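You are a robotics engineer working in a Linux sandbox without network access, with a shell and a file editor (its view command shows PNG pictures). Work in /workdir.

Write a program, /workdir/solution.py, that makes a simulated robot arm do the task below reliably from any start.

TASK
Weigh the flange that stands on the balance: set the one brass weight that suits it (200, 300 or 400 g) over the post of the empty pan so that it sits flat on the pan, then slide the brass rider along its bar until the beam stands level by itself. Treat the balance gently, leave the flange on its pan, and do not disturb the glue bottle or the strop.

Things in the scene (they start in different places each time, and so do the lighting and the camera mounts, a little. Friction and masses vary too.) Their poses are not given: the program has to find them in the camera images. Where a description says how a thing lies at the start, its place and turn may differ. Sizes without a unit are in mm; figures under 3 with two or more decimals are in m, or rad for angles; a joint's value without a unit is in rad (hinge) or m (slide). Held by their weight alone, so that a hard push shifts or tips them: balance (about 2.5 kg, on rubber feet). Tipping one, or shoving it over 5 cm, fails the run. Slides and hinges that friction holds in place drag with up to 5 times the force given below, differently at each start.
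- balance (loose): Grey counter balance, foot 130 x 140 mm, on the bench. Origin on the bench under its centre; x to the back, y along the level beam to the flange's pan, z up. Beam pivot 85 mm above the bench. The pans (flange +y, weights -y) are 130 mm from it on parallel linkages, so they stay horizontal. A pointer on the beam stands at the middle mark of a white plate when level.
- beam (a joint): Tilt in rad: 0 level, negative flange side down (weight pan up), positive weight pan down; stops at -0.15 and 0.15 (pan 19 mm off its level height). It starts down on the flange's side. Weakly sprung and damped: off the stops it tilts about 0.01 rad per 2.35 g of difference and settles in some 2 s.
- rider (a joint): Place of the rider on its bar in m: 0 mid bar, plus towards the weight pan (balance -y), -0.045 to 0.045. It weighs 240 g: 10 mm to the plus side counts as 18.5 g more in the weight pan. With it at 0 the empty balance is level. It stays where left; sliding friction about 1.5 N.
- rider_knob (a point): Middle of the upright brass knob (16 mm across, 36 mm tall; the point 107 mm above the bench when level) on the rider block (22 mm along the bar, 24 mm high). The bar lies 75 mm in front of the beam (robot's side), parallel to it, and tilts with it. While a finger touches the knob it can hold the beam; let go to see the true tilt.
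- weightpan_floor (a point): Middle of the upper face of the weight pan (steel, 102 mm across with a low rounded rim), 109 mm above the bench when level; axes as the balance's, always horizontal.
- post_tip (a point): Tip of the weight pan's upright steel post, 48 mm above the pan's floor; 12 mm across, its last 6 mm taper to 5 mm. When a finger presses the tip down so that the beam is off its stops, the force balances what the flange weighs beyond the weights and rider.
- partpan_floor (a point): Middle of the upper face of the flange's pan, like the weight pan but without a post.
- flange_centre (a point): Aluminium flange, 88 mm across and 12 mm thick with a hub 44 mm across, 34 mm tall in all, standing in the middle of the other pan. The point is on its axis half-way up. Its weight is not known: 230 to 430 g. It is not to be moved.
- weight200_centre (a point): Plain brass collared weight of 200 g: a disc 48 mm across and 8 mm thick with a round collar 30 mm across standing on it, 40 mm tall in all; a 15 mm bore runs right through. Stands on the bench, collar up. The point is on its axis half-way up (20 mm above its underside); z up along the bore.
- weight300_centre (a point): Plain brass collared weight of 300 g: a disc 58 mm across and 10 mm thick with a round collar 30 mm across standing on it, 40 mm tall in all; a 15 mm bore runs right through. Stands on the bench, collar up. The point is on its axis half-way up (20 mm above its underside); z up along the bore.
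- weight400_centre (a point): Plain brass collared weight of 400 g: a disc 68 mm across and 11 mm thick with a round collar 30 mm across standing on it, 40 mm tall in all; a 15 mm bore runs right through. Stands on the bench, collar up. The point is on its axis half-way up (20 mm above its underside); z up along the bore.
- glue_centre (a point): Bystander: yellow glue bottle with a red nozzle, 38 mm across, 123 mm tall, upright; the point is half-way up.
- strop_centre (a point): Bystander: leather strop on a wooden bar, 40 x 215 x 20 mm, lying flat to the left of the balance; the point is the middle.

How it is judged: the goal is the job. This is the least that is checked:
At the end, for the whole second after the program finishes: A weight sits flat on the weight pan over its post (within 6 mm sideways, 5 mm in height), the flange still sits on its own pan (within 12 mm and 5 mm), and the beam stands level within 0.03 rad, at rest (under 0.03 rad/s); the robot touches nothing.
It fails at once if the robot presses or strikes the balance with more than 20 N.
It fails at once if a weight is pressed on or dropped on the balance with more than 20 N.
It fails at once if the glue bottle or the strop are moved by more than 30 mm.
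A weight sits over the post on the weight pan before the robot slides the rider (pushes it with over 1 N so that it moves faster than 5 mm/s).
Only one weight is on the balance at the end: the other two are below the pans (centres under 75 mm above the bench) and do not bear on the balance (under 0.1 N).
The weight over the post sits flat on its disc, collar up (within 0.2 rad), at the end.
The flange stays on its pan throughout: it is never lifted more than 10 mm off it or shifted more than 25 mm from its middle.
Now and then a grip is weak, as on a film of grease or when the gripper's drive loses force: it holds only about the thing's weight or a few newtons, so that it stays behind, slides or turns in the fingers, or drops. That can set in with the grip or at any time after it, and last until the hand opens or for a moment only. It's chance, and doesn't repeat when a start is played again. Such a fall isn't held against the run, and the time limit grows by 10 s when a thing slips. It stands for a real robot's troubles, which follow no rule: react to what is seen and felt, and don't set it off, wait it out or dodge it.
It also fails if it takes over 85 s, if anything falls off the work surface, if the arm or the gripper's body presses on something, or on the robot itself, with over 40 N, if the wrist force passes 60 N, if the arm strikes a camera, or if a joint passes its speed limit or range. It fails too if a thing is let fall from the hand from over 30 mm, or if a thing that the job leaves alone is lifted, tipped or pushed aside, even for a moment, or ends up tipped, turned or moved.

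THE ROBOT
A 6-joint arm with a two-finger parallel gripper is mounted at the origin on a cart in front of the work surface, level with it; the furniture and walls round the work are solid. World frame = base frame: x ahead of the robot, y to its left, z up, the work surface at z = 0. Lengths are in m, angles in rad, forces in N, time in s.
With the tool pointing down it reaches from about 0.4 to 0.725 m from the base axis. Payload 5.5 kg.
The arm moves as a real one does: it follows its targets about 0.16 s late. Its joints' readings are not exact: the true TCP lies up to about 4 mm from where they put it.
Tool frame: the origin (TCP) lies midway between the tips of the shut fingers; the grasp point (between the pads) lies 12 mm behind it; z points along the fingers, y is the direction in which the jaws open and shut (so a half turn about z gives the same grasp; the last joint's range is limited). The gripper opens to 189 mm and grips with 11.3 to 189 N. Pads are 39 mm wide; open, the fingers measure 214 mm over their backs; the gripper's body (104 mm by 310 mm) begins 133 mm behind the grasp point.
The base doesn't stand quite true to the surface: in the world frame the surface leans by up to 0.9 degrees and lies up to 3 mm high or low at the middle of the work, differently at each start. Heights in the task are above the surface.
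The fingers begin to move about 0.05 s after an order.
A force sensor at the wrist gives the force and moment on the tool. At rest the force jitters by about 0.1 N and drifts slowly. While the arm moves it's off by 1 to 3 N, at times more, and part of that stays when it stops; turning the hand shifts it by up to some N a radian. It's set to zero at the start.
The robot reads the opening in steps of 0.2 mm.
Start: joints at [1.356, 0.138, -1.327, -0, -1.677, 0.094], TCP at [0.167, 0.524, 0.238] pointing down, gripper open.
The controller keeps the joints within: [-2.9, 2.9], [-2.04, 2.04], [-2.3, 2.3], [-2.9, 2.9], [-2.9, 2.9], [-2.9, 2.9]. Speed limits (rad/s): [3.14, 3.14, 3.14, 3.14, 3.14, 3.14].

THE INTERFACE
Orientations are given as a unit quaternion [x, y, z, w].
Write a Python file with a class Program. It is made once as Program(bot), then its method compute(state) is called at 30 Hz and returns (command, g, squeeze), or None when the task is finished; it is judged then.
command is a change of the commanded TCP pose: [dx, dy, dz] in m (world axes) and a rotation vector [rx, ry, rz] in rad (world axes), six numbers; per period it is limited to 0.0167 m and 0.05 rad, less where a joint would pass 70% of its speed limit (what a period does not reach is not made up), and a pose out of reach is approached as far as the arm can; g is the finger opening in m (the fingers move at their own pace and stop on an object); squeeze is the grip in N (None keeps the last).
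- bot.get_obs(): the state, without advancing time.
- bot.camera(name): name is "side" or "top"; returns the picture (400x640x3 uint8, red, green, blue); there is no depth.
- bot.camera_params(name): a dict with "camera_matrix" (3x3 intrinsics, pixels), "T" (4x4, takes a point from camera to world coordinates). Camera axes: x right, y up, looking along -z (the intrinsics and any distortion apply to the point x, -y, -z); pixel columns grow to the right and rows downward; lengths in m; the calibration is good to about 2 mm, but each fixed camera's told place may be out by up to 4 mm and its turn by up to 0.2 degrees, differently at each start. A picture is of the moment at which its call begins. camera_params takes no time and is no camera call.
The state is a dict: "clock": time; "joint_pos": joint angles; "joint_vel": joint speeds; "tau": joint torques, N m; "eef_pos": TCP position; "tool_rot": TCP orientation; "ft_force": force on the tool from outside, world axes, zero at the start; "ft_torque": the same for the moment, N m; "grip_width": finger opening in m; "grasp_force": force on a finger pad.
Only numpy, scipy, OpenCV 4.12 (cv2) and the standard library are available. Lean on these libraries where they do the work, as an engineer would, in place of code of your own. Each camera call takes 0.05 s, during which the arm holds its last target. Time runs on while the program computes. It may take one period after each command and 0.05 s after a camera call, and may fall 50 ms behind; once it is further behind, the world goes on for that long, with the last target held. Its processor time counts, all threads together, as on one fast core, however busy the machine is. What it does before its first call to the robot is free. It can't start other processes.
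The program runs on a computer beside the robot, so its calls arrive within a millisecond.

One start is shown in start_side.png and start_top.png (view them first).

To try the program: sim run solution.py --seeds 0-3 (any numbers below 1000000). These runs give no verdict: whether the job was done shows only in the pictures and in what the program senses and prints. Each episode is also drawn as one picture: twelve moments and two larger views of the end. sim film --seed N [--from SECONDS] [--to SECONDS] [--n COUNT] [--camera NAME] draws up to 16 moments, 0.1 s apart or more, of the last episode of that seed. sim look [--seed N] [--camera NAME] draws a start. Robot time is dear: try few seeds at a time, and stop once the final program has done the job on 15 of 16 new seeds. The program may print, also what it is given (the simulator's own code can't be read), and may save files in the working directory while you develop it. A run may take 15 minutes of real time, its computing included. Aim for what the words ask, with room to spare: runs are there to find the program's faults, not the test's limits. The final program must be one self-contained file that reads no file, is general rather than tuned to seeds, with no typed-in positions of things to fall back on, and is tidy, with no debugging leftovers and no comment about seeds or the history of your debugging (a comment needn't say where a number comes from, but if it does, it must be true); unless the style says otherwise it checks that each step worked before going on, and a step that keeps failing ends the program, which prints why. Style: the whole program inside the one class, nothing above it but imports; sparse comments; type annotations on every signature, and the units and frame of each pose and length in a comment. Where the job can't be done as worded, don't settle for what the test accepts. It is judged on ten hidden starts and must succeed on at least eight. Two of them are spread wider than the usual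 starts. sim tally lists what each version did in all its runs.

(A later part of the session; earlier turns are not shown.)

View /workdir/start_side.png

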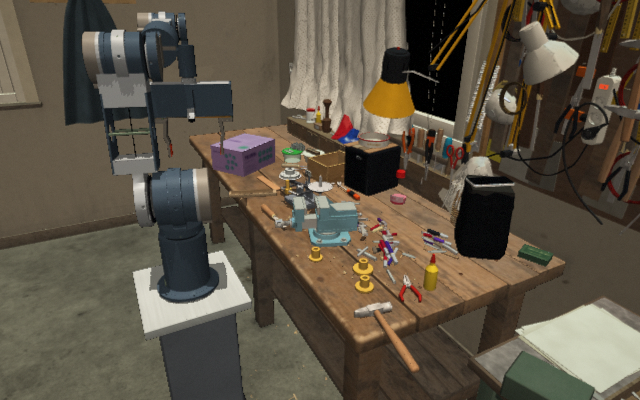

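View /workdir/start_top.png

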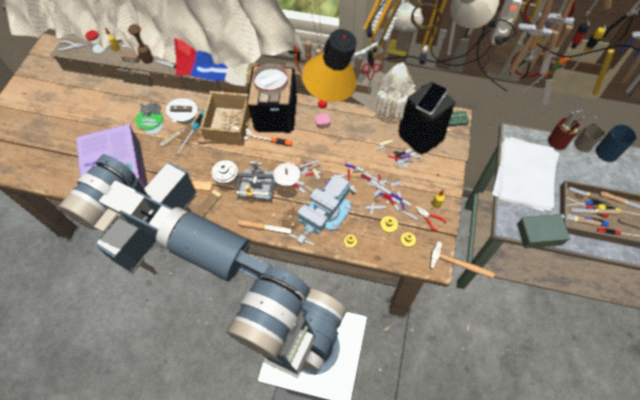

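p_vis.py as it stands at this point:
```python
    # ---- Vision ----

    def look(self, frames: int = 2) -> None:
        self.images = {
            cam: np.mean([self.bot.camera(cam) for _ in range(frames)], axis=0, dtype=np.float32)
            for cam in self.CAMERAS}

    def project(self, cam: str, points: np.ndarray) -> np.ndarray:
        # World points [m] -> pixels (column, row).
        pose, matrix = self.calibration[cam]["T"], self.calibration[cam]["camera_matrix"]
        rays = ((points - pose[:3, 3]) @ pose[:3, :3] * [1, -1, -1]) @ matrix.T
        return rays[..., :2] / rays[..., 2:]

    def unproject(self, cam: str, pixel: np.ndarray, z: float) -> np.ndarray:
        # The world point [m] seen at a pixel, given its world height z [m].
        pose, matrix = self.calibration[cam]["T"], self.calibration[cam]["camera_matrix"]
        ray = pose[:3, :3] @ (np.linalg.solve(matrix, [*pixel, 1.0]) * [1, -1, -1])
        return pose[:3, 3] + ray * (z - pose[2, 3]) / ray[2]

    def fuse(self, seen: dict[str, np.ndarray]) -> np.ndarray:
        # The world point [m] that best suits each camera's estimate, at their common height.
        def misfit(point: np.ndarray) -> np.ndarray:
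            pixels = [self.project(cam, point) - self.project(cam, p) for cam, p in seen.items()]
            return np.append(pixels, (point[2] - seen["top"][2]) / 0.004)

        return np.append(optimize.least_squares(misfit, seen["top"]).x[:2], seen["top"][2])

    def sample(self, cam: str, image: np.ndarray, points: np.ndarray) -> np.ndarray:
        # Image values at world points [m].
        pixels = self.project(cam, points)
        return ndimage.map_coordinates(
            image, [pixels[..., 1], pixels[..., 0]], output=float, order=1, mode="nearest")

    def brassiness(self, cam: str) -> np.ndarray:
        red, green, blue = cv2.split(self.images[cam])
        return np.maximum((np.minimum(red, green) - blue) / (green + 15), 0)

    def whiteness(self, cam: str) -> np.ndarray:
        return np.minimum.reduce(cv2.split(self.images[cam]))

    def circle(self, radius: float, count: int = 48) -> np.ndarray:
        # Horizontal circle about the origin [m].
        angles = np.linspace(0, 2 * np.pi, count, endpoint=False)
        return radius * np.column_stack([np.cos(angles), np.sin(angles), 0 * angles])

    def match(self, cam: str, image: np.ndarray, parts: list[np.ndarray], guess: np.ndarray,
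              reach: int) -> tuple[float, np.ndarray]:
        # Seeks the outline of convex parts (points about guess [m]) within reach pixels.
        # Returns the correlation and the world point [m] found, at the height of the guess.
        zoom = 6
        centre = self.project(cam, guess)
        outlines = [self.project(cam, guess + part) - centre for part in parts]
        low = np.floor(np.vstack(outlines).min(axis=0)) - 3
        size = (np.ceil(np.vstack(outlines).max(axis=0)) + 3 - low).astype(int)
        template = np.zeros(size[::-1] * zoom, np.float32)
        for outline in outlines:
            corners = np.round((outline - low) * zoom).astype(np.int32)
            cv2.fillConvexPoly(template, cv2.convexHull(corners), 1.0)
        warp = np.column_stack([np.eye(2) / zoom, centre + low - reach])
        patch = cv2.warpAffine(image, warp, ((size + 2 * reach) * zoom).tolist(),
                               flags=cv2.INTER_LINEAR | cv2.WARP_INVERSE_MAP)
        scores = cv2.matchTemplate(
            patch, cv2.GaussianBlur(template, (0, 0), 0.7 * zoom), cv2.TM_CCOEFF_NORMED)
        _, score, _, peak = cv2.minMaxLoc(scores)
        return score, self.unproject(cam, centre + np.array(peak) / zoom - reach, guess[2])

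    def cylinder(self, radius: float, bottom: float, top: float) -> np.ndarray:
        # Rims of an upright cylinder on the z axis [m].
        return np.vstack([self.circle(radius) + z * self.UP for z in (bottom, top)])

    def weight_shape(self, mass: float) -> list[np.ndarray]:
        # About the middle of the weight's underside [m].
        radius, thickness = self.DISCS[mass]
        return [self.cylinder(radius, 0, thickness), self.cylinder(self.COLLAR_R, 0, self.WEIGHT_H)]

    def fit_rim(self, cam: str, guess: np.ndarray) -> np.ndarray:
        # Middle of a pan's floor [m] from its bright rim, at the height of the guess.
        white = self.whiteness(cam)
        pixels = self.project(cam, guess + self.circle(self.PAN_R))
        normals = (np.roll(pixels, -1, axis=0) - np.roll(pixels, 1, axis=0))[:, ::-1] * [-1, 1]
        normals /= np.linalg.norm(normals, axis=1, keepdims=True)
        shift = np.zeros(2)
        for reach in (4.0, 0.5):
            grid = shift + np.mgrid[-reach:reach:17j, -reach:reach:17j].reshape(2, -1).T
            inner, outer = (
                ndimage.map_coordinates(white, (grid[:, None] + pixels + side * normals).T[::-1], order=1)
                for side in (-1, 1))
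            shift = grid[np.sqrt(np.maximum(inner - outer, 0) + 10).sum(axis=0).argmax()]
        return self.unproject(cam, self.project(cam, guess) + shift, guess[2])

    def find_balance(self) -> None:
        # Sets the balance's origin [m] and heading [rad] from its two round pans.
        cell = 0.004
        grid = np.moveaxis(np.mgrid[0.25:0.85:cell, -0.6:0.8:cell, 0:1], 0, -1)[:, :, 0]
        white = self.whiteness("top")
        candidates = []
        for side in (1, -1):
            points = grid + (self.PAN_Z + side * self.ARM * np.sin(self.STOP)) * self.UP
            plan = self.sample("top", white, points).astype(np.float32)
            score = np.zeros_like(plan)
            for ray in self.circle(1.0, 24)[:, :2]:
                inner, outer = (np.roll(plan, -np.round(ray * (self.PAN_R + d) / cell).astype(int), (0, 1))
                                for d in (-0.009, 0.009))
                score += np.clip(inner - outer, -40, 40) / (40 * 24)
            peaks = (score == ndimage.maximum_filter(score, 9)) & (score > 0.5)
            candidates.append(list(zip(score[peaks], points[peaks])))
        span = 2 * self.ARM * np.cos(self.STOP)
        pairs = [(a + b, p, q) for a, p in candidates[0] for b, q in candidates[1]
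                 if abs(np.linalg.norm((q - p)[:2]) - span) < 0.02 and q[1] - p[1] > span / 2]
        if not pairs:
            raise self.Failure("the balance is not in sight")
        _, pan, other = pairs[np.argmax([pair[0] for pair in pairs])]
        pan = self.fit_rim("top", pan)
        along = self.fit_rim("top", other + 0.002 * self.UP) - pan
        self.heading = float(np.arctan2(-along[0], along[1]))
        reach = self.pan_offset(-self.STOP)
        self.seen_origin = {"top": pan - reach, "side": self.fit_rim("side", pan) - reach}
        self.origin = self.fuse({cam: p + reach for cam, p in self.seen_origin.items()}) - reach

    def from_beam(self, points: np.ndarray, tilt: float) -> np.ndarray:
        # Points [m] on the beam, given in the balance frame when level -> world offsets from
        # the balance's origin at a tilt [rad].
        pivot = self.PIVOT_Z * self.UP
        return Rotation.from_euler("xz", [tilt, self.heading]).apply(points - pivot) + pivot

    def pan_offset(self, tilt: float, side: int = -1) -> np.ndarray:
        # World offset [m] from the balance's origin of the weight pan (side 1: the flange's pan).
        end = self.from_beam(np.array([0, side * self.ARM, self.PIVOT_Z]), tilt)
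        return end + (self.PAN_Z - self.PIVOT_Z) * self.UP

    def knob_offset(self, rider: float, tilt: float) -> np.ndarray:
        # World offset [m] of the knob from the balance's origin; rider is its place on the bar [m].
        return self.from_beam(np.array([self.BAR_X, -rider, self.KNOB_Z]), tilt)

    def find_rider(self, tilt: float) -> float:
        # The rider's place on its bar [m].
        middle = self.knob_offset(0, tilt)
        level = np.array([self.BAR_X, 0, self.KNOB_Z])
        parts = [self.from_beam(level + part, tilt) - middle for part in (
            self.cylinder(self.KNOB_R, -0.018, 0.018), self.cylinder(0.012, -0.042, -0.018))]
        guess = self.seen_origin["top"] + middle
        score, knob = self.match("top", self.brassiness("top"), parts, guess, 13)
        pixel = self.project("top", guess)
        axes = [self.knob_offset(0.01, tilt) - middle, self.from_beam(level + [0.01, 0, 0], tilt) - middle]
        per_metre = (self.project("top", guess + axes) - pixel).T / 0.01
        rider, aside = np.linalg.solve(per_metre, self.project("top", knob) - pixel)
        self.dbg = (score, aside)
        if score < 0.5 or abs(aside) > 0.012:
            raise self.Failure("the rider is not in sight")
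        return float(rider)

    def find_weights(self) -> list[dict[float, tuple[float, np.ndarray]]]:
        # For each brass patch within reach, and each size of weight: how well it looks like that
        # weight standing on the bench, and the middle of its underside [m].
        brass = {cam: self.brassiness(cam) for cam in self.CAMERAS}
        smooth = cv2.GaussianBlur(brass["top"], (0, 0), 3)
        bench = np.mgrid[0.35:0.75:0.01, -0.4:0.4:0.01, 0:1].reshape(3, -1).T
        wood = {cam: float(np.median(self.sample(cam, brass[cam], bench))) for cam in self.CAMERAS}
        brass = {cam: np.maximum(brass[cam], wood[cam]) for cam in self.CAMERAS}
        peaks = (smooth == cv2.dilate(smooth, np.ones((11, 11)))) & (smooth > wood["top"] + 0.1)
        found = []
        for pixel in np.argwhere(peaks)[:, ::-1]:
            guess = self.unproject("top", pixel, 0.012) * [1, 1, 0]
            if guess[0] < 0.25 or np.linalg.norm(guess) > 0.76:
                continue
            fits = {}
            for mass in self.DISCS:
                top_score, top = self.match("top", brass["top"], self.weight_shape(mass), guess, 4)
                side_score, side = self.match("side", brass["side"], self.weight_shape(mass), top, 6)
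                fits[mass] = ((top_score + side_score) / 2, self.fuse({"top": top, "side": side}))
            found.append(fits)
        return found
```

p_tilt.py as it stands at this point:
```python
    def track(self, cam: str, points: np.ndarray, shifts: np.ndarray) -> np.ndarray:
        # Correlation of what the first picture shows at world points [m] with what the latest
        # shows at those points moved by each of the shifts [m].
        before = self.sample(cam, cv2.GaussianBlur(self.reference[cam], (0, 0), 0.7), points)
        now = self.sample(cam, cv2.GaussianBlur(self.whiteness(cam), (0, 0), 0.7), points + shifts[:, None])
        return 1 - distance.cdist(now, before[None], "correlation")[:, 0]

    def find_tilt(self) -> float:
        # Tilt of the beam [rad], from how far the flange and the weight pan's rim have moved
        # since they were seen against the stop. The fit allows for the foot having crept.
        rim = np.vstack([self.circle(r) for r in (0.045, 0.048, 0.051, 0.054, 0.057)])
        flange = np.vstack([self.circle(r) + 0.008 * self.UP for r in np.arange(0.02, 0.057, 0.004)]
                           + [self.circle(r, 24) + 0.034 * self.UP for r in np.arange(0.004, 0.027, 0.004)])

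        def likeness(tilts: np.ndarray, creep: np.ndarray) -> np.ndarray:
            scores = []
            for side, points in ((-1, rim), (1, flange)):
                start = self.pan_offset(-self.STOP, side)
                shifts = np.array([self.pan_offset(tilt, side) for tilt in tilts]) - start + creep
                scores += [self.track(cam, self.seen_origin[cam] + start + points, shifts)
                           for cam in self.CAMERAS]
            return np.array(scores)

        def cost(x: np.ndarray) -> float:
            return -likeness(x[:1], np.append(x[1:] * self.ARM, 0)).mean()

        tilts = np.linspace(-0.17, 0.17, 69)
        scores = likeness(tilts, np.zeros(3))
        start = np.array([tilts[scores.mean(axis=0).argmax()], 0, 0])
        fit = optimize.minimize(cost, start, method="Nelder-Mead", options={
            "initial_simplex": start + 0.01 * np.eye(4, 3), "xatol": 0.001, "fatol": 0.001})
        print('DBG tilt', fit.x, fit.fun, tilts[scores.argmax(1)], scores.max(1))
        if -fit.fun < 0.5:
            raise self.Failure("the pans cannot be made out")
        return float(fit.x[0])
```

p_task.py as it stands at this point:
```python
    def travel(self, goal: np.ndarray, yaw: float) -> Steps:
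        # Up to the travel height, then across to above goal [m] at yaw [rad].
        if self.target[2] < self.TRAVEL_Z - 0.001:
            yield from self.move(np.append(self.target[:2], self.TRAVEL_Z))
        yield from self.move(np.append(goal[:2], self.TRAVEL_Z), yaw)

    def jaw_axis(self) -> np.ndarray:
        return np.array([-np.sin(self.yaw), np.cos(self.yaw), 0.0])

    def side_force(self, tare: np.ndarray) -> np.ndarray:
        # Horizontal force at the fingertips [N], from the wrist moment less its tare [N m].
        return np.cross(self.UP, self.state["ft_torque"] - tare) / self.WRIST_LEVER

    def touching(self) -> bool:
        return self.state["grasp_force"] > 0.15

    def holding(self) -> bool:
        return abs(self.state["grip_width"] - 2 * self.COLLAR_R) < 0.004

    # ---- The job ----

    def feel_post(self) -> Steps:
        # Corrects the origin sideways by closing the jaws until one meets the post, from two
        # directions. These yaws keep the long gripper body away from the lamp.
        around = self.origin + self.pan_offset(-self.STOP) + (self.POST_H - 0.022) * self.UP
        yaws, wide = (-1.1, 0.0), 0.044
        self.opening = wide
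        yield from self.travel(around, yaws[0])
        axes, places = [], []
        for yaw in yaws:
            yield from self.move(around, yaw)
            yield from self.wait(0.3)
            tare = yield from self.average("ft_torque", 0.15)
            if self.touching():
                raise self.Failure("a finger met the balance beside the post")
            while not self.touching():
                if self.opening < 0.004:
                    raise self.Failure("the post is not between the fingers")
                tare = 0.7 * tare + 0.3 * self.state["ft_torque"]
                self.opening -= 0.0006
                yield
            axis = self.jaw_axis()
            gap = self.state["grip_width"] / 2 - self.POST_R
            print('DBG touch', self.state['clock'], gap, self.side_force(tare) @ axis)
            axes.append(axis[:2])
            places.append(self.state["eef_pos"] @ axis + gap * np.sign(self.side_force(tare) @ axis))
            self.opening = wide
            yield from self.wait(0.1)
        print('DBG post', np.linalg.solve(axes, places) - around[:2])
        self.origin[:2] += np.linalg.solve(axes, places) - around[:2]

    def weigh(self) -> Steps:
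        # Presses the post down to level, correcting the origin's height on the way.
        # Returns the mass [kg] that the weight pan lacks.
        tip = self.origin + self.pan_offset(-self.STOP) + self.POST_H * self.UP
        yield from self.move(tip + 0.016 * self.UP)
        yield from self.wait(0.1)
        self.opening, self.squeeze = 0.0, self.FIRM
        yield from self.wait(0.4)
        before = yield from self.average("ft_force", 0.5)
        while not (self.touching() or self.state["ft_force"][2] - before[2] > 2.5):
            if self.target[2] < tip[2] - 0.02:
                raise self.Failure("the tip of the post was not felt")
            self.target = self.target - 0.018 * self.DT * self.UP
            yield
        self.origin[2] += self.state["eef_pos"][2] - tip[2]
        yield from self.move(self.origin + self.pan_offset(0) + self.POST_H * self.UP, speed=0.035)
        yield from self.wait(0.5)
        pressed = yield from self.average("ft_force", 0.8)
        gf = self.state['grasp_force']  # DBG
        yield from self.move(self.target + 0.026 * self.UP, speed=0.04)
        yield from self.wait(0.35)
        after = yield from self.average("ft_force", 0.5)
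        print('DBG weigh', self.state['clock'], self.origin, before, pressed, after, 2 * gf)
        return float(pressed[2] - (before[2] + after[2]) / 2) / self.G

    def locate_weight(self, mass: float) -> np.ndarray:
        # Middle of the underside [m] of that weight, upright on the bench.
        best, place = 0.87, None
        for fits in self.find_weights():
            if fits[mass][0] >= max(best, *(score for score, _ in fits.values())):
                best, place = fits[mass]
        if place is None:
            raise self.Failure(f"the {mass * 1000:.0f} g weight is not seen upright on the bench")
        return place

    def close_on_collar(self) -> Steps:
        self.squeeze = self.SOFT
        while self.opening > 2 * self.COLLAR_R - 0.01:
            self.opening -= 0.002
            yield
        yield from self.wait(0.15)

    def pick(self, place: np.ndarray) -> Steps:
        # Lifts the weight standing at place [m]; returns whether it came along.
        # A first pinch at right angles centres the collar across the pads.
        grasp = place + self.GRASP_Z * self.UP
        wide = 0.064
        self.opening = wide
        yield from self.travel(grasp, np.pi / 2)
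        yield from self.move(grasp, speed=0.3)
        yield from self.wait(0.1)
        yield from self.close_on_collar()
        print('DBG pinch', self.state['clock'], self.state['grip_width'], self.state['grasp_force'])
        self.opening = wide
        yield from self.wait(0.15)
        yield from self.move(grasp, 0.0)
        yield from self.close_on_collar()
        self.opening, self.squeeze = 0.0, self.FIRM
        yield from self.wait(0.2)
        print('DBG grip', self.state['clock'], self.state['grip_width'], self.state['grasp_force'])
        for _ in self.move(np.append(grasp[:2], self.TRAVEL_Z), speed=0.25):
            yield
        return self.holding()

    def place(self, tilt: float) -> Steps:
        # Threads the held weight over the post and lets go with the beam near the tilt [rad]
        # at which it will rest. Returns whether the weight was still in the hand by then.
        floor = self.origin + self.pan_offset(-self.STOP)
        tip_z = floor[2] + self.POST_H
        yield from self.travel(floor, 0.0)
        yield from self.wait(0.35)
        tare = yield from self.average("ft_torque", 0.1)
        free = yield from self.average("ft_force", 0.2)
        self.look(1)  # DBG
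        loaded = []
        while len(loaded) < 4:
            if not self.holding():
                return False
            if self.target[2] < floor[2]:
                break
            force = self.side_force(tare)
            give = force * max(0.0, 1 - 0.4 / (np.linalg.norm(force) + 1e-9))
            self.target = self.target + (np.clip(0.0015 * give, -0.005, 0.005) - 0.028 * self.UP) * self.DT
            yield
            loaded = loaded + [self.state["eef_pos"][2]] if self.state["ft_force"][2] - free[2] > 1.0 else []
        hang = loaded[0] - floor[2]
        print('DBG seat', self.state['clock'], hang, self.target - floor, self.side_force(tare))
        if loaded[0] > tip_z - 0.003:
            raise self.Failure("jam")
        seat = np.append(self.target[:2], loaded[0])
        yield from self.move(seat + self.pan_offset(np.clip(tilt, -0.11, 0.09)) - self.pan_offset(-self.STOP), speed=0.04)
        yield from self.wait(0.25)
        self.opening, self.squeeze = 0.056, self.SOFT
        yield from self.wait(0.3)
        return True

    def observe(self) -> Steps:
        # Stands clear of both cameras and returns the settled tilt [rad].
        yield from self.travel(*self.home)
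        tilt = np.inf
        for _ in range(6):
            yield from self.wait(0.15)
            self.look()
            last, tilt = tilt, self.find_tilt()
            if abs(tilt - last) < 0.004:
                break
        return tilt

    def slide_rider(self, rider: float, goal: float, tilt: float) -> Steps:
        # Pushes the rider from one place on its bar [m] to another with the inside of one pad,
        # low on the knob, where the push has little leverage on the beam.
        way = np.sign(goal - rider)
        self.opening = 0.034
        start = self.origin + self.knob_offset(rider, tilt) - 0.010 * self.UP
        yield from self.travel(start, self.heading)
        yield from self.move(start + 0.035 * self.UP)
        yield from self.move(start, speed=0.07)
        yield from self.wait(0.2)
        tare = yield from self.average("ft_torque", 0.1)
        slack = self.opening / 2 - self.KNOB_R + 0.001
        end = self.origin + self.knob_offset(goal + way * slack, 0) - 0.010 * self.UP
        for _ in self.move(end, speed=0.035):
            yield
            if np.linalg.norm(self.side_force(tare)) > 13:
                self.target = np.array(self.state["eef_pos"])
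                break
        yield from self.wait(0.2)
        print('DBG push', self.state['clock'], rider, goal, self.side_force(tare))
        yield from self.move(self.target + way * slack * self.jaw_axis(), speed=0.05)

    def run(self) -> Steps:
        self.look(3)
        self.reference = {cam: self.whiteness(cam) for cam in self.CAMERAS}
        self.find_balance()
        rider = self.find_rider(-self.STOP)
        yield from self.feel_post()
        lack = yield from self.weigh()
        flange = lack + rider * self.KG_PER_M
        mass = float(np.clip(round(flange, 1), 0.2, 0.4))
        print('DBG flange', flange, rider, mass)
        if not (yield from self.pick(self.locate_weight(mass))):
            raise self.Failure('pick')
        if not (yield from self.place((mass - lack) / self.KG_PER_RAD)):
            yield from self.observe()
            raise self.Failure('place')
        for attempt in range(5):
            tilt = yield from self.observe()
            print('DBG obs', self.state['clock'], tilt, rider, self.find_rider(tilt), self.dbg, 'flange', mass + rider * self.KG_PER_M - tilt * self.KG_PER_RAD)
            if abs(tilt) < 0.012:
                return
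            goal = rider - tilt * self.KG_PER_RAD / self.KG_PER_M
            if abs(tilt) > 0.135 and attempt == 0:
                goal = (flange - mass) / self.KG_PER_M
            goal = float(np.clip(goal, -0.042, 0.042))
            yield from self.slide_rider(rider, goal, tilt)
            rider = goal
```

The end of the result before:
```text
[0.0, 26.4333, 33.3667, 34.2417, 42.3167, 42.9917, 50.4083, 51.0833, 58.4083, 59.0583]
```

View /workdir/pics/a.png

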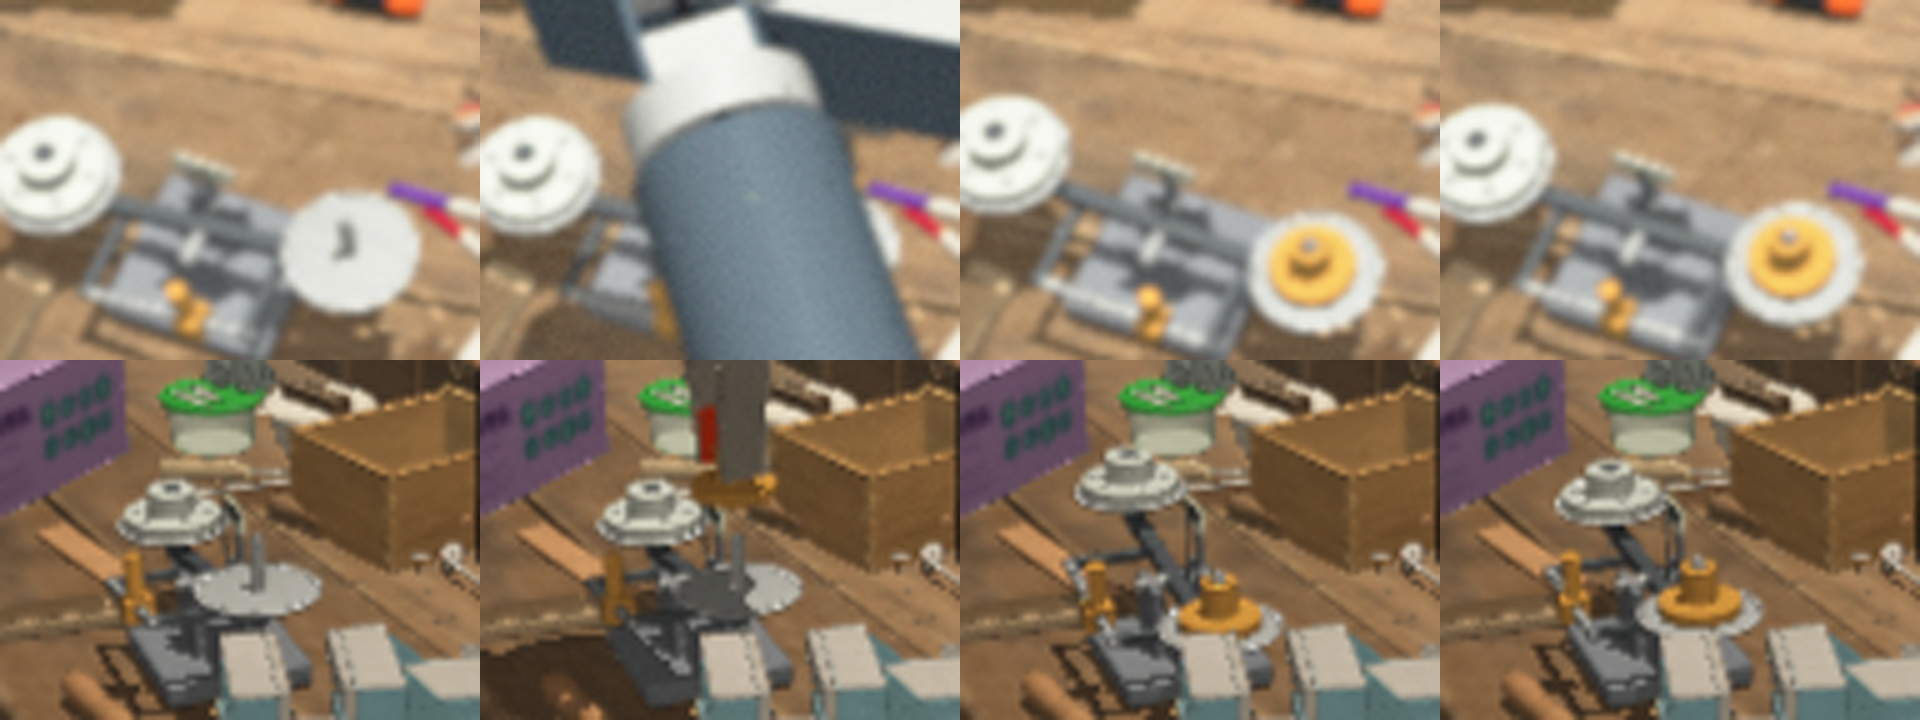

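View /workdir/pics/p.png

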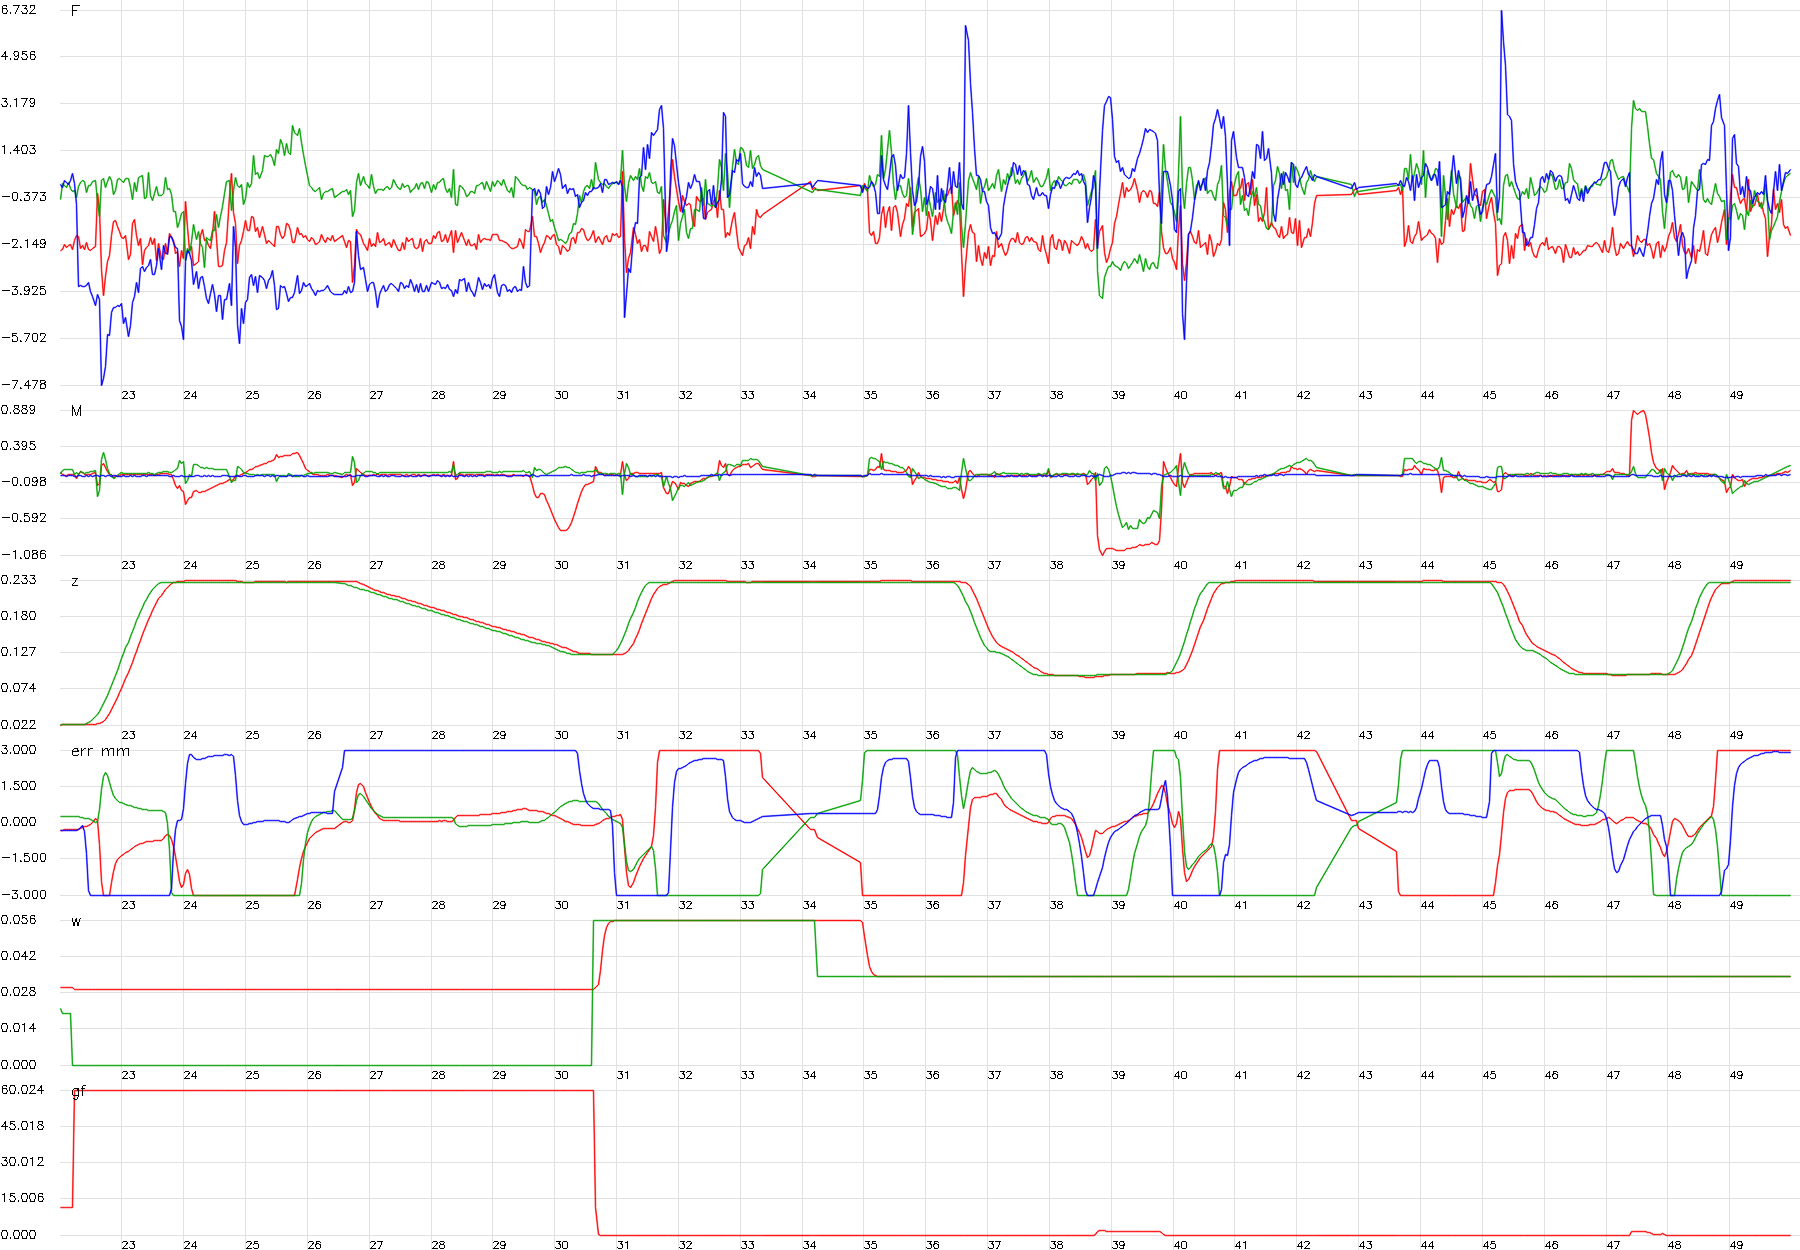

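```bash
cd /workdir; python3 - <<'E'
s=open('p_vis.py').read()
s=s[:s.index('    def find_weights')]+'''    def find_weight(self, mass: float, z: float) -> tuple[float, np.ndarray]:
        # The brass patch most like this weight standing at about height z [m]: its
        # correlation and the middle of its underside [m].
        bench = np.mgrid[0.35:0.75:0.01, -0.4:0.4:0.01, 0:1].reshape(3, -1).T
        brass = {}
        for cam in self.CAMERAS:
            image = self.brassiness(cam)
            brass[cam] = np.maximum(image - float(np.median(self.sample(cam, image, bench))), 0)
        smooth = cv2.GaussianBlur(brass["top"], (0, 0), 3)
        peaks = (smooth == cv2.dilate(smooth, np.ones((11, 11)))) & (smooth > 0.08)
        best = (0.0, np.zeros(3))
        for pixel in np.argwhere(peaks)[:, ::-1]:
            guess = self.unproject("top", pixel, z + 0.012) - 0.012 * self.UP
            if guess[0] < 0.25 or np.linalg.norm(guess[:2]) > 0.74:
                continue
            fits = {}
            for size in self.DISCS:
                shape = self.weight_shape(size)
                top_score, top = self.match("top", brass["top"], shape, guess, 4)
                side_score, side = self.match("side", brass["side"], shape, top, 7)
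                fits[size] = ((top_score + side_score) / 2, {"top": top, "side": side})
            if fits[mass][0] >= max(best[0], *(score for score, _ in fits.values())):
                best = (fits[mass][0], self.fuse(fits[mass][1], 0.004 if z == 0 else 0.05))
        return best

    def locate_weight(self, mass: float) -> np.ndarray:
        # Middle of the weight's underside [m]: on the bench, or on whatever it has fallen onto.
        for z in np.arange(0, 0.17, 0.015):
            score, place = self.find_weight(mass, z)
            print('DBG weight', z, score, place)
            if score > 0.87 and abs(place[2] - z) < 0.012:
                return place
        raise self.Failure(f"the {mass * 1000:.0f} g weight is not seen standing upright")

    def is_seated(self, mass: float, tilt: float) -> bool:
        # Whether the weight is seen upright in the middle of its pan at this tilt [rad].
        for cam in self.CAMERAS:
            floor = self.seen_origin[cam] + self.pan_offset(tilt)
            score, seen = self.match(cam, self.brassiness(cam), self.weight_shape(mass), floor, 5)
            pixels = np.linalg.norm(self.project(cam, seen) - self.project(cam, floor))
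            print('DBG seated', cam, round(score, 2), round(pixels, 2))
            if score < 0.65 or pixels > 2.0:
                return False
        return True

'''
s=s.replace('''    def fuse(self, seen: dict[str, np.ndarray]) -> np.ndarray:
        # The world point [m] that best suits each camera's estimate, at their common height.''','''    def fuse(self, seen: dict[str, np.ndarray], doubt: float) -> np.ndarray:
        # The world point [m] that best suits both cameras' estimates, whose common height is
        # uncertain by doubt [m].''').replace('[2]) / 0.004)','[2]) / doubt)').replace('''np.append(optimize.least_squares(misfit, seen["top"]).x[:2], seen["top"][2])''','''optimize.least_squares(misfit, seen["top"]).x''').replace("self.seen_origin.items()}) - reach","self.seen_origin.items()}, 0.004) - reach")
s=s.replace("        self.dbg = (score, aside)\n","        self.dbg = (score, aside)  # DBG\n")
open('p_vis.py','w').write(s)
E
cat > p_tilt.py <<'E'
    def smoothed(self) -> dict[str, np.ndarray]:
        return {cam: cv2.GaussianBlur(self.whiteness(cam), (0, 0), 0.7) for cam in self.CAMERAS}

    def find_tilt(self) -> float:
        # Tilt of the beam [rad], from how far the flange and the weight pan's rim have moved
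        # since they were seen against the stop. The fit allows for the foot having crept.
        rim = np.vstack([self.circle(r) for r in np.linspace(0.045, 0.057, 5)])
        flange = np.vstack([self.circle(r) + 0.008 * self.UP for r in np.linspace(0.02, 0.056, 10)]
                           + [self.circle(r, 24) + 0.034 * self.UP for r in np.linspace(0.004, 0.024, 6)])
        latest = self.smoothed()
        views = []
        for cam, side, part in (("top", -1, rim), ("top", 1, flange), ("side", 1, flange)):
            points = self.seen_origin[cam] + part
            before = self.sample(cam, self.reference[cam], points + self.pan_offset(-self.STOP, side))
            views.append((cam, side, points, before))

        def cost(x: np.ndarray) -> float:
            # x: tilt [rad], and creep along world x and y in beam arms.
            creep = np.append(x[1:] * self.ARM, 0)
            return -np.mean([
                np.corrcoef(before, self.sample(cam, latest[cam], points + self.pan_offset(x[0], side) + creep))[0, 1]
                for cam, side, points, before in views])

        start = min((np.array([tilt, 0, 0]) for tilt in np.linspace(-self.STOP, self.STOP, 13)), key=cost)
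        fit = optimize.minimize(cost, start, method="Nelder-Mead", options={
            "initial_simplex": start + 0.01 * np.eye(4, 3), "xatol": 0.0007, "fatol": 0.001})
        self.dbg2 = (fit.x, round(fit.fun, 3))  # DBG
        if -fit.fun < 0.6:
            raise self.Failure("the pans cannot be made out")
        return float(fit.x[0])

E
sed -i '/import distance/d' p_head.py
python3 - <<'E'
s=open('p_task.py').read()
a=s.index('    # ---- The job')
open('p_mot.py','a').write(s[:a]+'''    def feel(self, radius: float) -> Steps:
        # With the arm still, closes the jaws until one just meets the upright pin of this
        # radius [m] between them. Returns the pin's world coordinate along the jaw axis [m].
        wide, axis = self.opening, self.jaw_axis()
        yield from self.wait(0.25)
        tare = yield from self.average("ft_torque", 0.1)
        while not self.touching():
            if self.opening < radius:
                raise self.Failure("nothing was felt between the fingers")
            tare = 0.7 * tare + 0.3 * self.state["ft_torque"]
            self.opening -= 0.0006
            yield
        middle, gap = self.state["eef_pos"] @ axis, self.state["grip_width"] / 2 - radius
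        push = self.side_force(tare) @ axis
        self.opening = wide
        yield
        push += self.side_force(tare) @ axis
        return float(middle + max(gap, 0) * np.sign(push))

''')
E
cat > p_task.py <<'E'
    # ---- The job ----

    def feel_post(self) -> Steps:
        # Corrects the origin sideways by touching the post from two directions.
        # These yaws keep the long gripper body away from the lamp.
        around = self.origin + self.pan_offset(-self.STOP) + (self.POST_H - 0.022) * self.UP
        yaws = (-1.1, 0.0)
        self.opening, self.squeeze = 0.044, self.SOFT
        yield from self.travel(around, yaws[0])
        axes, places = [], []
        for yaw in yaws:
            yield from self.move(around, yaw, speed=0.15)
            axes.append(self.jaw_axis()[:2])
            places.append((yield from self.feel(self.POST_R)))
        print('DBG post', np.linalg.solve(axes, places) - around[:2])
        self.origin[:2] += np.linalg.solve(axes, places) - around[:2]

    def weigh(self) -> Steps:
        # Presses the post down to level, where neither the spring nor sideways friction loads
        # the beam, and corrects the origin's height. Returns the mass [kg] that the pan lacks.
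        tip = self.origin + self.pan_offset(-self.STOP) + self.POST_H * self.UP
        yield from self.move(tip + 0.016 * self.UP)
        yield from self.wait(0.15)
        self.opening, self.squeeze = 0.0, self.FIRM
        yield from self.wait(0.4)
        before = yield from self.average("ft_force", 0.5)
        while not (self.touching() or self.state["ft_force"][2] - before[2] > 3):
            if self.target[2] < tip[2] - 0.02:
                raise self.Failure("the tip of the post was not felt")
            self.target = self.target - 0.018 * self.DT * self.UP
            yield
        print('DBG dz', round(self.state["eef_pos"][2] - tip[2], 4))
        self.origin[2] += self.state["eef_pos"][2] - tip[2]
        yield from self.move(self.origin + self.pan_offset(0) + self.POST_H * self.UP, speed=0.035)
        yield from self.wait(0.5)
        pressed = yield from self.average("ft_force", 0.8)
        yield from self.move(self.target + 0.026 * self.UP, speed=0.04)
        yield from self.wait(0.35)
        after = yield from self.average("ft_force", 0.5)
        return float(pressed[2] - (before[2] + after[2]) / 2) / self.G

    def pinch(self) -> Steps:
        # Closes softly on the collar, which draws the weight to the middle of the jaws.
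        self.squeeze = self.SOFT
        while self.opening > 2 * self.COLLAR_R - 0.01:
            self.opening -= 0.002
            yield
        yield from self.wait(0.15)

    def release(self) -> Steps:
        self.opening, self.squeeze = self.WIDE, self.SOFT
        yield from self.wait(0.25)

    def set_down(self, grasp: np.ndarray) -> Steps:
        # Puts the weight back where it was grasped [m]. It may have slid down in the fingers,
        # so the last stretch is slow and the grip soft.
        yield from self.move(np.append(grasp[:2], min(self.target[2], grasp[2] + 0.022)), speed=0.3)
        self.squeeze = self.SOFT
        yield from self.wait(0.3)
        free = yield from self.average("ft_force", 0.1)
        while self.target[2] > grasp[2] and self.holding() and self.state["ft_force"][2] - free[2] < 3:
            self.target = self.target - 0.015 * self.DT * self.UP
            yield
        yield from self.release()

    def pick(self, grasp: np.ndarray) -> Steps:
        # Lifts the weight with the TCP at grasp [m]; returns whether it came up firmly held.
        # A first pinch at right angles centres the collar across the pads.
        self.opening = self.WIDE
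        yield from self.travel(grasp, np.pi / 2)
        yield from self.move(grasp, speed=0.3)
        yield from self.wait(0.1)
        yield from self.pinch()
        found = self.holding()
        yield from self.release()
        if not found:
            return False
        yield from self.move(grasp, 0.0)
        for _ in range(3):
            yield from self.pinch()
            self.opening, self.squeeze = 0.0, self.FIRM
            yield from self.wait(0.2)
            if self.holding_firmly():
                break
            print("the grip is weak; gripping again")
            yield from self.release()
        else:
            return False
        for _ in self.move(np.append(grasp[:2], self.TRAVEL_Z), speed=0.3):
            yield
            if not self.holding_firmly():
                print("the weight slipped while being lifted")
                if self.holding():
                    yield from self.set_down(grasp)
                return False
        return True

    def thread(self, grasp: np.ndarray, tilt: float) -> Steps:
        # Threads the held weight over the post and lets go with the beam near the tilt [rad]
        # at which it will rest. A weight that catches on the tip goes back to grasp [m].
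        floor = self.origin + self.pan_offset(-self.STOP)
        yield from self.travel(floor, 0.0)
        yield from self.wait(0.3)
        tare = yield from self.average("ft_torque", 0.1)
        free = yield from self.average("ft_force", 0.15)
        borne = []  # TCP heights [m] since the balance began to bear the weight
        while len(borne) < 5 and self.target[2] > floor[2] - 0.005:
            if not self.holding():
                print("the weight slipped from the hand")
                return
            force = self.side_force(tare)
            give = np.clip(0.0015 * (force - np.clip(force, -0.4, 0.4)), -0.005, 0.005)
            self.target = self.target + (give - 0.028 * self.UP) * self.DT
            yield
            bearing = self.state["ft_force"][2] - free[2] > 1.0
            borne = borne + [self.state["eef_pos"][2]] if bearing else []
        contact = borne[0] if borne else floor[2] + self.GRASP_Z
        print('DBG seat', self.state['clock'], round(contact - floor[2], 4), self.target - floor, self.side_force(tare), self.state['grasp_force'])
        if contact > floor[2] + self.POST_H - 0.003:
            print("the weight caught on the post; putting it back")
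            yield from self.travel(grasp, 0.0)
            yield from self.set_down(grasp)
            yield from self.feel_post()
            return
        sink = self.pan_offset(np.clip(tilt, -0.06, 0.09)) - self.pan_offset(-self.STOP)
        yield from self.move(np.append(self.target[:2], contact) + sink, speed=0.04)
        yield from self.wait(0.25)
        yield from self.release()

    def observe(self) -> Steps:
        # Stands clear of both cameras and returns the tilt [rad] once the beam is at rest.
        yield from self.travel(*self.home)
        tilt = np.inf
        for _ in range(12):
            yield from self.wait(0.15)
            self.look()
            last, tilt = tilt, self.find_tilt()
            if abs(tilt - last) < 0.003:
                return tilt
        raise self.Failure("the beam does not come to rest")

    def load_pan(self, mass: float, lack: float) -> Steps:
        # Sets the weight on the pan, which lacks this much [kg]; returns the tilt [rad].
        for _ in range(4):
            grasp = self.locate_weight(mass) + self.GRASP_Z * self.UP
            if (yield from self.pick(grasp)):
                yield from self.thread(grasp, (mass - lack) / self.KG_PER_RAD)
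            self.opening = self.WIDE
            tilt = yield from self.observe()
            if self.is_seated(mass, tilt):
                return tilt
        raise self.Failure("the weight could not be set over the post")

    def slide_rider(self, rider: float, shift: float, tilt: float) -> Steps:
        # Pushes the rider, seen at this place on its bar [m], along by shift [m]. The inside
        # of one pad pushes low on the knob, where it has little leverage on the beam.
        low, reached = 0.010, 0.028  # fingertips below the knob's middle and below its top [m]
        self.opening, self.squeeze = 0.040, self.SOFT
        start = self.origin + self.knob_offset(rider, tilt) - low * self.UP
        yield from self.travel(start, self.heading)
        yield from self.move(start, speed=0.16)
        axis = self.jaw_axis()
        felt = yield from self.feel(self.KNOB_R + abs(tilt) * reached / 2)
        print('DBG felt-seen', round(start @ axis - felt - tilt * (reached / 2 - low), 4))
        rider += start @ axis - felt - tilt * (reached / 2 - low)
        goal = np.clip(rider + shift, 0.002 - self.RIDER_END, self.RIDER_END - 0.002)
        self.opening, self.squeeze = 0.034, self.FIRM
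        slack = np.sign(shift) * (self.opening / 2 - self.KNOB_R)
        tare = yield from self.average("ft_torque", 0.1)
        tare = yield from self.average("ft_torque", 0.1)
        for _ in self.move(self.origin + self.knob_offset(goal + slack, 0) - low * self.UP, speed=0.03):
            yield
            if np.linalg.norm(self.side_force(tare)) > 13:
                print("the rider binds; easing off")
                self.target = np.array(self.state["eef_pos"])
                break
        yield from self.wait(0.2)
        yield from self.move(self.target + slack * axis, speed=0.05)

    def run(self) -> Steps:
        self.look(3)
        self.reference = self.smoothed()
        self.find_balance()
        rider = self.find_rider(-self.STOP)
        yield from self.feel_post()
        lack = yield from self.weigh()
        flange = lack + rider * self.KG_PER_M
        if not 0.18 < flange < 0.48:
            raise self.Failure(f"the flange's weight reads an implausible {flange * 1000:.0f} g")
        mass = float(np.clip(round(flange, 1), min(self.DISCS), max(self.DISCS)))
        print(f"the flange weighs about {flange * 1000:.0f} g; taking the {mass * 1000:.0f} g weight")
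        tilt = yield from self.load_pan(mass, lack)
        for _ in range(5):
            if abs(tilt) < self.LEVEL:
                break
            rider = self.find_rider(tilt)
            print('DBG obs', self.state['clock'], self.dbg2, round(rider, 4), np.array(self.dbg))
            shift = -tilt * self.KG_PER_RAD / self.KG_PER_M
            if abs(tilt) > self.STOP - 0.015:
                # On a stop the tilt only gives the least shift needed; the weighing gives the rest.
                shift *= max(1.0, ((flange - mass) / self.KG_PER_M - rider) / shift)
            yield from self.slide_rider(rider, shift, tilt)
            tilt = yield from self.observe()
        print('DBG end', self.dbg2, 'flange', round(mass + self.find_rider(tilt) * self.KG_PER_M - tilt * self.KG_PER_RAD, 4))
        if abs(tilt) >= self.LEVEL:
            raise self.Failure(f"the beam still tilts by {tilt:.3f} rad")
        print(f"the beam stands level (tilt {tilt:.3f} rad)")
E
python3 - <<'E'
s=open('p_task.py').read()
s=s.replace('''        tare = yield from self.average("ft_torque", 0.1)
        tare = yield''','''        yield from self.wait(0.1)
        tare = yield''');open('p_task.py','w').write(s)
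s=open('p_mot.py').read()
s=s.replace('''    def feel(''','''    def holding_firmly(self) -> bool:
        return self.holding() and self.state["grasp_force"] > self.FIRM / 2

    def feel(''');open('p_mot.py','w').write(s)
s=open('p_head.py').read()
s=s.replace('''    GRASP_Z''','''    WIDE = 0.064  # opening that clears a collar [m]
    LEVEL = 0.012  # tilt taken as level [rad]
    GRASP_Z''');open('p_head.py','w').write(s)
E
cat > mk.sh <<'E'
cat p_head.py p_mot.py p_vis.py p_tilt.py p_task.py dev.py > x.py
cat p_head.py p_mot.py p_vis.py p_tilt.py p_task.py | grep -v DBG > solution.py
E
sh mk.sh; sim run x.py --seeds 2-7
```

```text
seed 2: ran (52.6 s)
  peaks (forces smoothed over 0.04 s; joint_speed as a share of its limit): {'wrist_N': 8.3, 'joint_speed': 0.62}
  printed:
    d/log_288832.pkl
    DBG post [-0.0024 -0.0066]
    DBG dz -0.0031
    the flange weighs about 346 g; taking the 300 g weight
    DBG weight 0.0 0.990436464548111 [ 0.4804 -0.2969  0.0002]
    DBG seat 29.0 0.028 [-0.     -0.0001  0.0194] [-0.0255 -0.856   0.    ] 59.97891208942747
    DBG seated top 0.91 0.37
    DBG seated side 0.76 0.24
    DBG obs 32.5333 (array([-0.1467,  0.0001,  0.0002]), np.float64(-0.988)) -0.0075 [0.8812 0.0035]
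    DBG felt-seen 0.003
    DBG obs 42.4 (array([0.0787, 0.0054, 0.004 ]), np.float64(-0.945)) 0.0241 [0.8697 0.0035]
    DBG felt-seen 0.001
    DBG end (array([0.0086, 0.003 , 0.0037]), np.float64(-0.952)) flange 0.3244
    the beam stands level (tilt 0.009 rad)
seed 3: ran (53.09 s, 0.06 s of it while the program computed)
  peaks (forces smoothed over 0.04 s; joint_speed as a share of its limit): {'wrist_N': 7.93, 'joint_speed': 0.63}
  printed:
    d/log_294335.pkl
    DBG post [-0.0004  0.0017]
    DBG dz -0.0016
    the flange weighs about 414 g; taking the 400 g weight
    DBG weight 0.0 0.9846945405006409 [ 0.4373 -0.0896 -0.0018]
    the grip is weak; gripping again
    DBG seat 30.4667 0.0268 [-0.     -0.0001  0.0171] [ 0.024  -0.8276  0.    ] 59.99340718612075
    DBG seated top 0.9 0.33
    DBG seated side 0.83 0.6
    DBG obs 34.3667 (array([ 0.0316, -0.0029, -0.0012]), np.float64(-0.971)) 0.0113 [0.8688 0.002 ]
    DBG felt-seen 0.0006
    DBG obs 42.9667 (array([ 0.0169, -0.002 , -0.0006]), np.float64(-0.956)) 0.0088 [0.8635 0.0013]
    DBG felt-seen 0.0003
    DBG end (array([ 0.0092, -0.0009, -0.0009]), np.float64(-0.959)) flange 0.4139
    the beam stands level (tilt 0.009 rad)
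seed 4: ran (44.03 s, 0.07 s of it while the program computed)
  peaks (forces smoothed over 0.04 s; joint_speed as a share of its limit): {'wrist_N': 6.71, 'joint_speed': 0.66}
  printed:
    d/log_252015.pkl
    DBG post [ 0.0049 -0.0001]
    DBG dz 0.0001
    the flange weighs about 306 g; taking the 300 g weight
    DBG weight 0.0 0.9464423954486847 [ 0.4793 -0.1567  0.0024]
    DBG seat 29.1 0.0213 [-0.     -0.0001  0.013 ] [-0.0982 -0.6991  0.    ] 60.00206180575077
    DBG seated top 0.9 0.33
    DBG seated side 0.77 0.5
    DBG obs 33.1 (array([ 0.1191, -0.0045, -0.0018]), np.float64(-0.941)) 0.005 [0.8457 0.0012]
    DBG felt-seen 0.0006
    giving up: the rider is not in sight
seed 5: ran (1.6 s)
  peaks (forces smoothed over 0.04 s; joint_speed as a share of its limit): {'wrist_N': 0.07, 'joint_speed': 0.0}
  printed:
    d/log_292744.pkl
    giving up: the rider is not in sight
seed 6: ran (52.7 s)
  peaks (forces smoothed over 0.04 s; joint_speed as a share of its limit): {'wrist_N': 7.67, 'joint_speed': 0.66}
  printed:
    d/log_266045.pkl
    DBG post [-0.0027 -0.0042]
    DBG dz -0.0013
    the flange weighs about 442 g; taking the 400 g weight
    DBG weight 0.0 0.9887092709541321 [ 0.4514 -0.1995  0.0028]
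    DBG seat 28.8 0.0233 [-0.     -0.0002  0.0149] [-0.0784 -1.3498  0.    ] 59.99634914311173
    DBG seated top 0.88 0.33
    DBG seated side 0.74 0.85
    DBG obs 32.4667 (array([-0.144 , -0.0013, -0.0008]), np.float64(-0.986)) -0.0066 [0.8945 0.0047]
    DBG felt-seen 0.0018
    DBG obs 42.4 (array([ 0.0781,  0.0015, -0.0014]), np.float64(-0.957)) 0.0215 [0.901  0.0043]
    DBG felt-seen 0.0013
    DBG end (array([ 0.0013,  0.0004, -0.0024]), np.float64(-0.971)) flange 0.421
    the beam stands level (tilt 0.001 rad)
seed 7: ran (32.7 s)
  peaks (forces smoothed over 0.04 s; joint_speed as a share of its limit): {'wrist_N': 7.95, 'joint_speed': 0.61}
  printed:
    d/log_278876.pkl
    DBG post [-0.001  -0.0068]
    DBG dz 0.0006
    the flange weighs about 445 g; taking the 400 g weight
    DBG weight 0.0 0.9763242900371552 [ 0.4976 -0.064   0.    ]
    DBG seat 27.7333 0.0242 [-0.     -0.      0.0152] [-0.1723 -1.0047  0.    ] 59.97522093588486
    DBG seated top 0.91 0.6
    DBG seated side 0.82 0.85
    giving up: the rider is not in sight
seed 2 drawn, picture: /workdir/pics/film_17_2.png
seed 3 drawn, picture: /workdir/pics/film_17_3.png
seed 4 drawn, picture: /workdir/pics/film_17_4.png
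seed 6 drawn, picture: /workdir/pics/film_17_6.png
seed 7 drawn, picture: /workdir/pics/film_17_7.png
6 run
```

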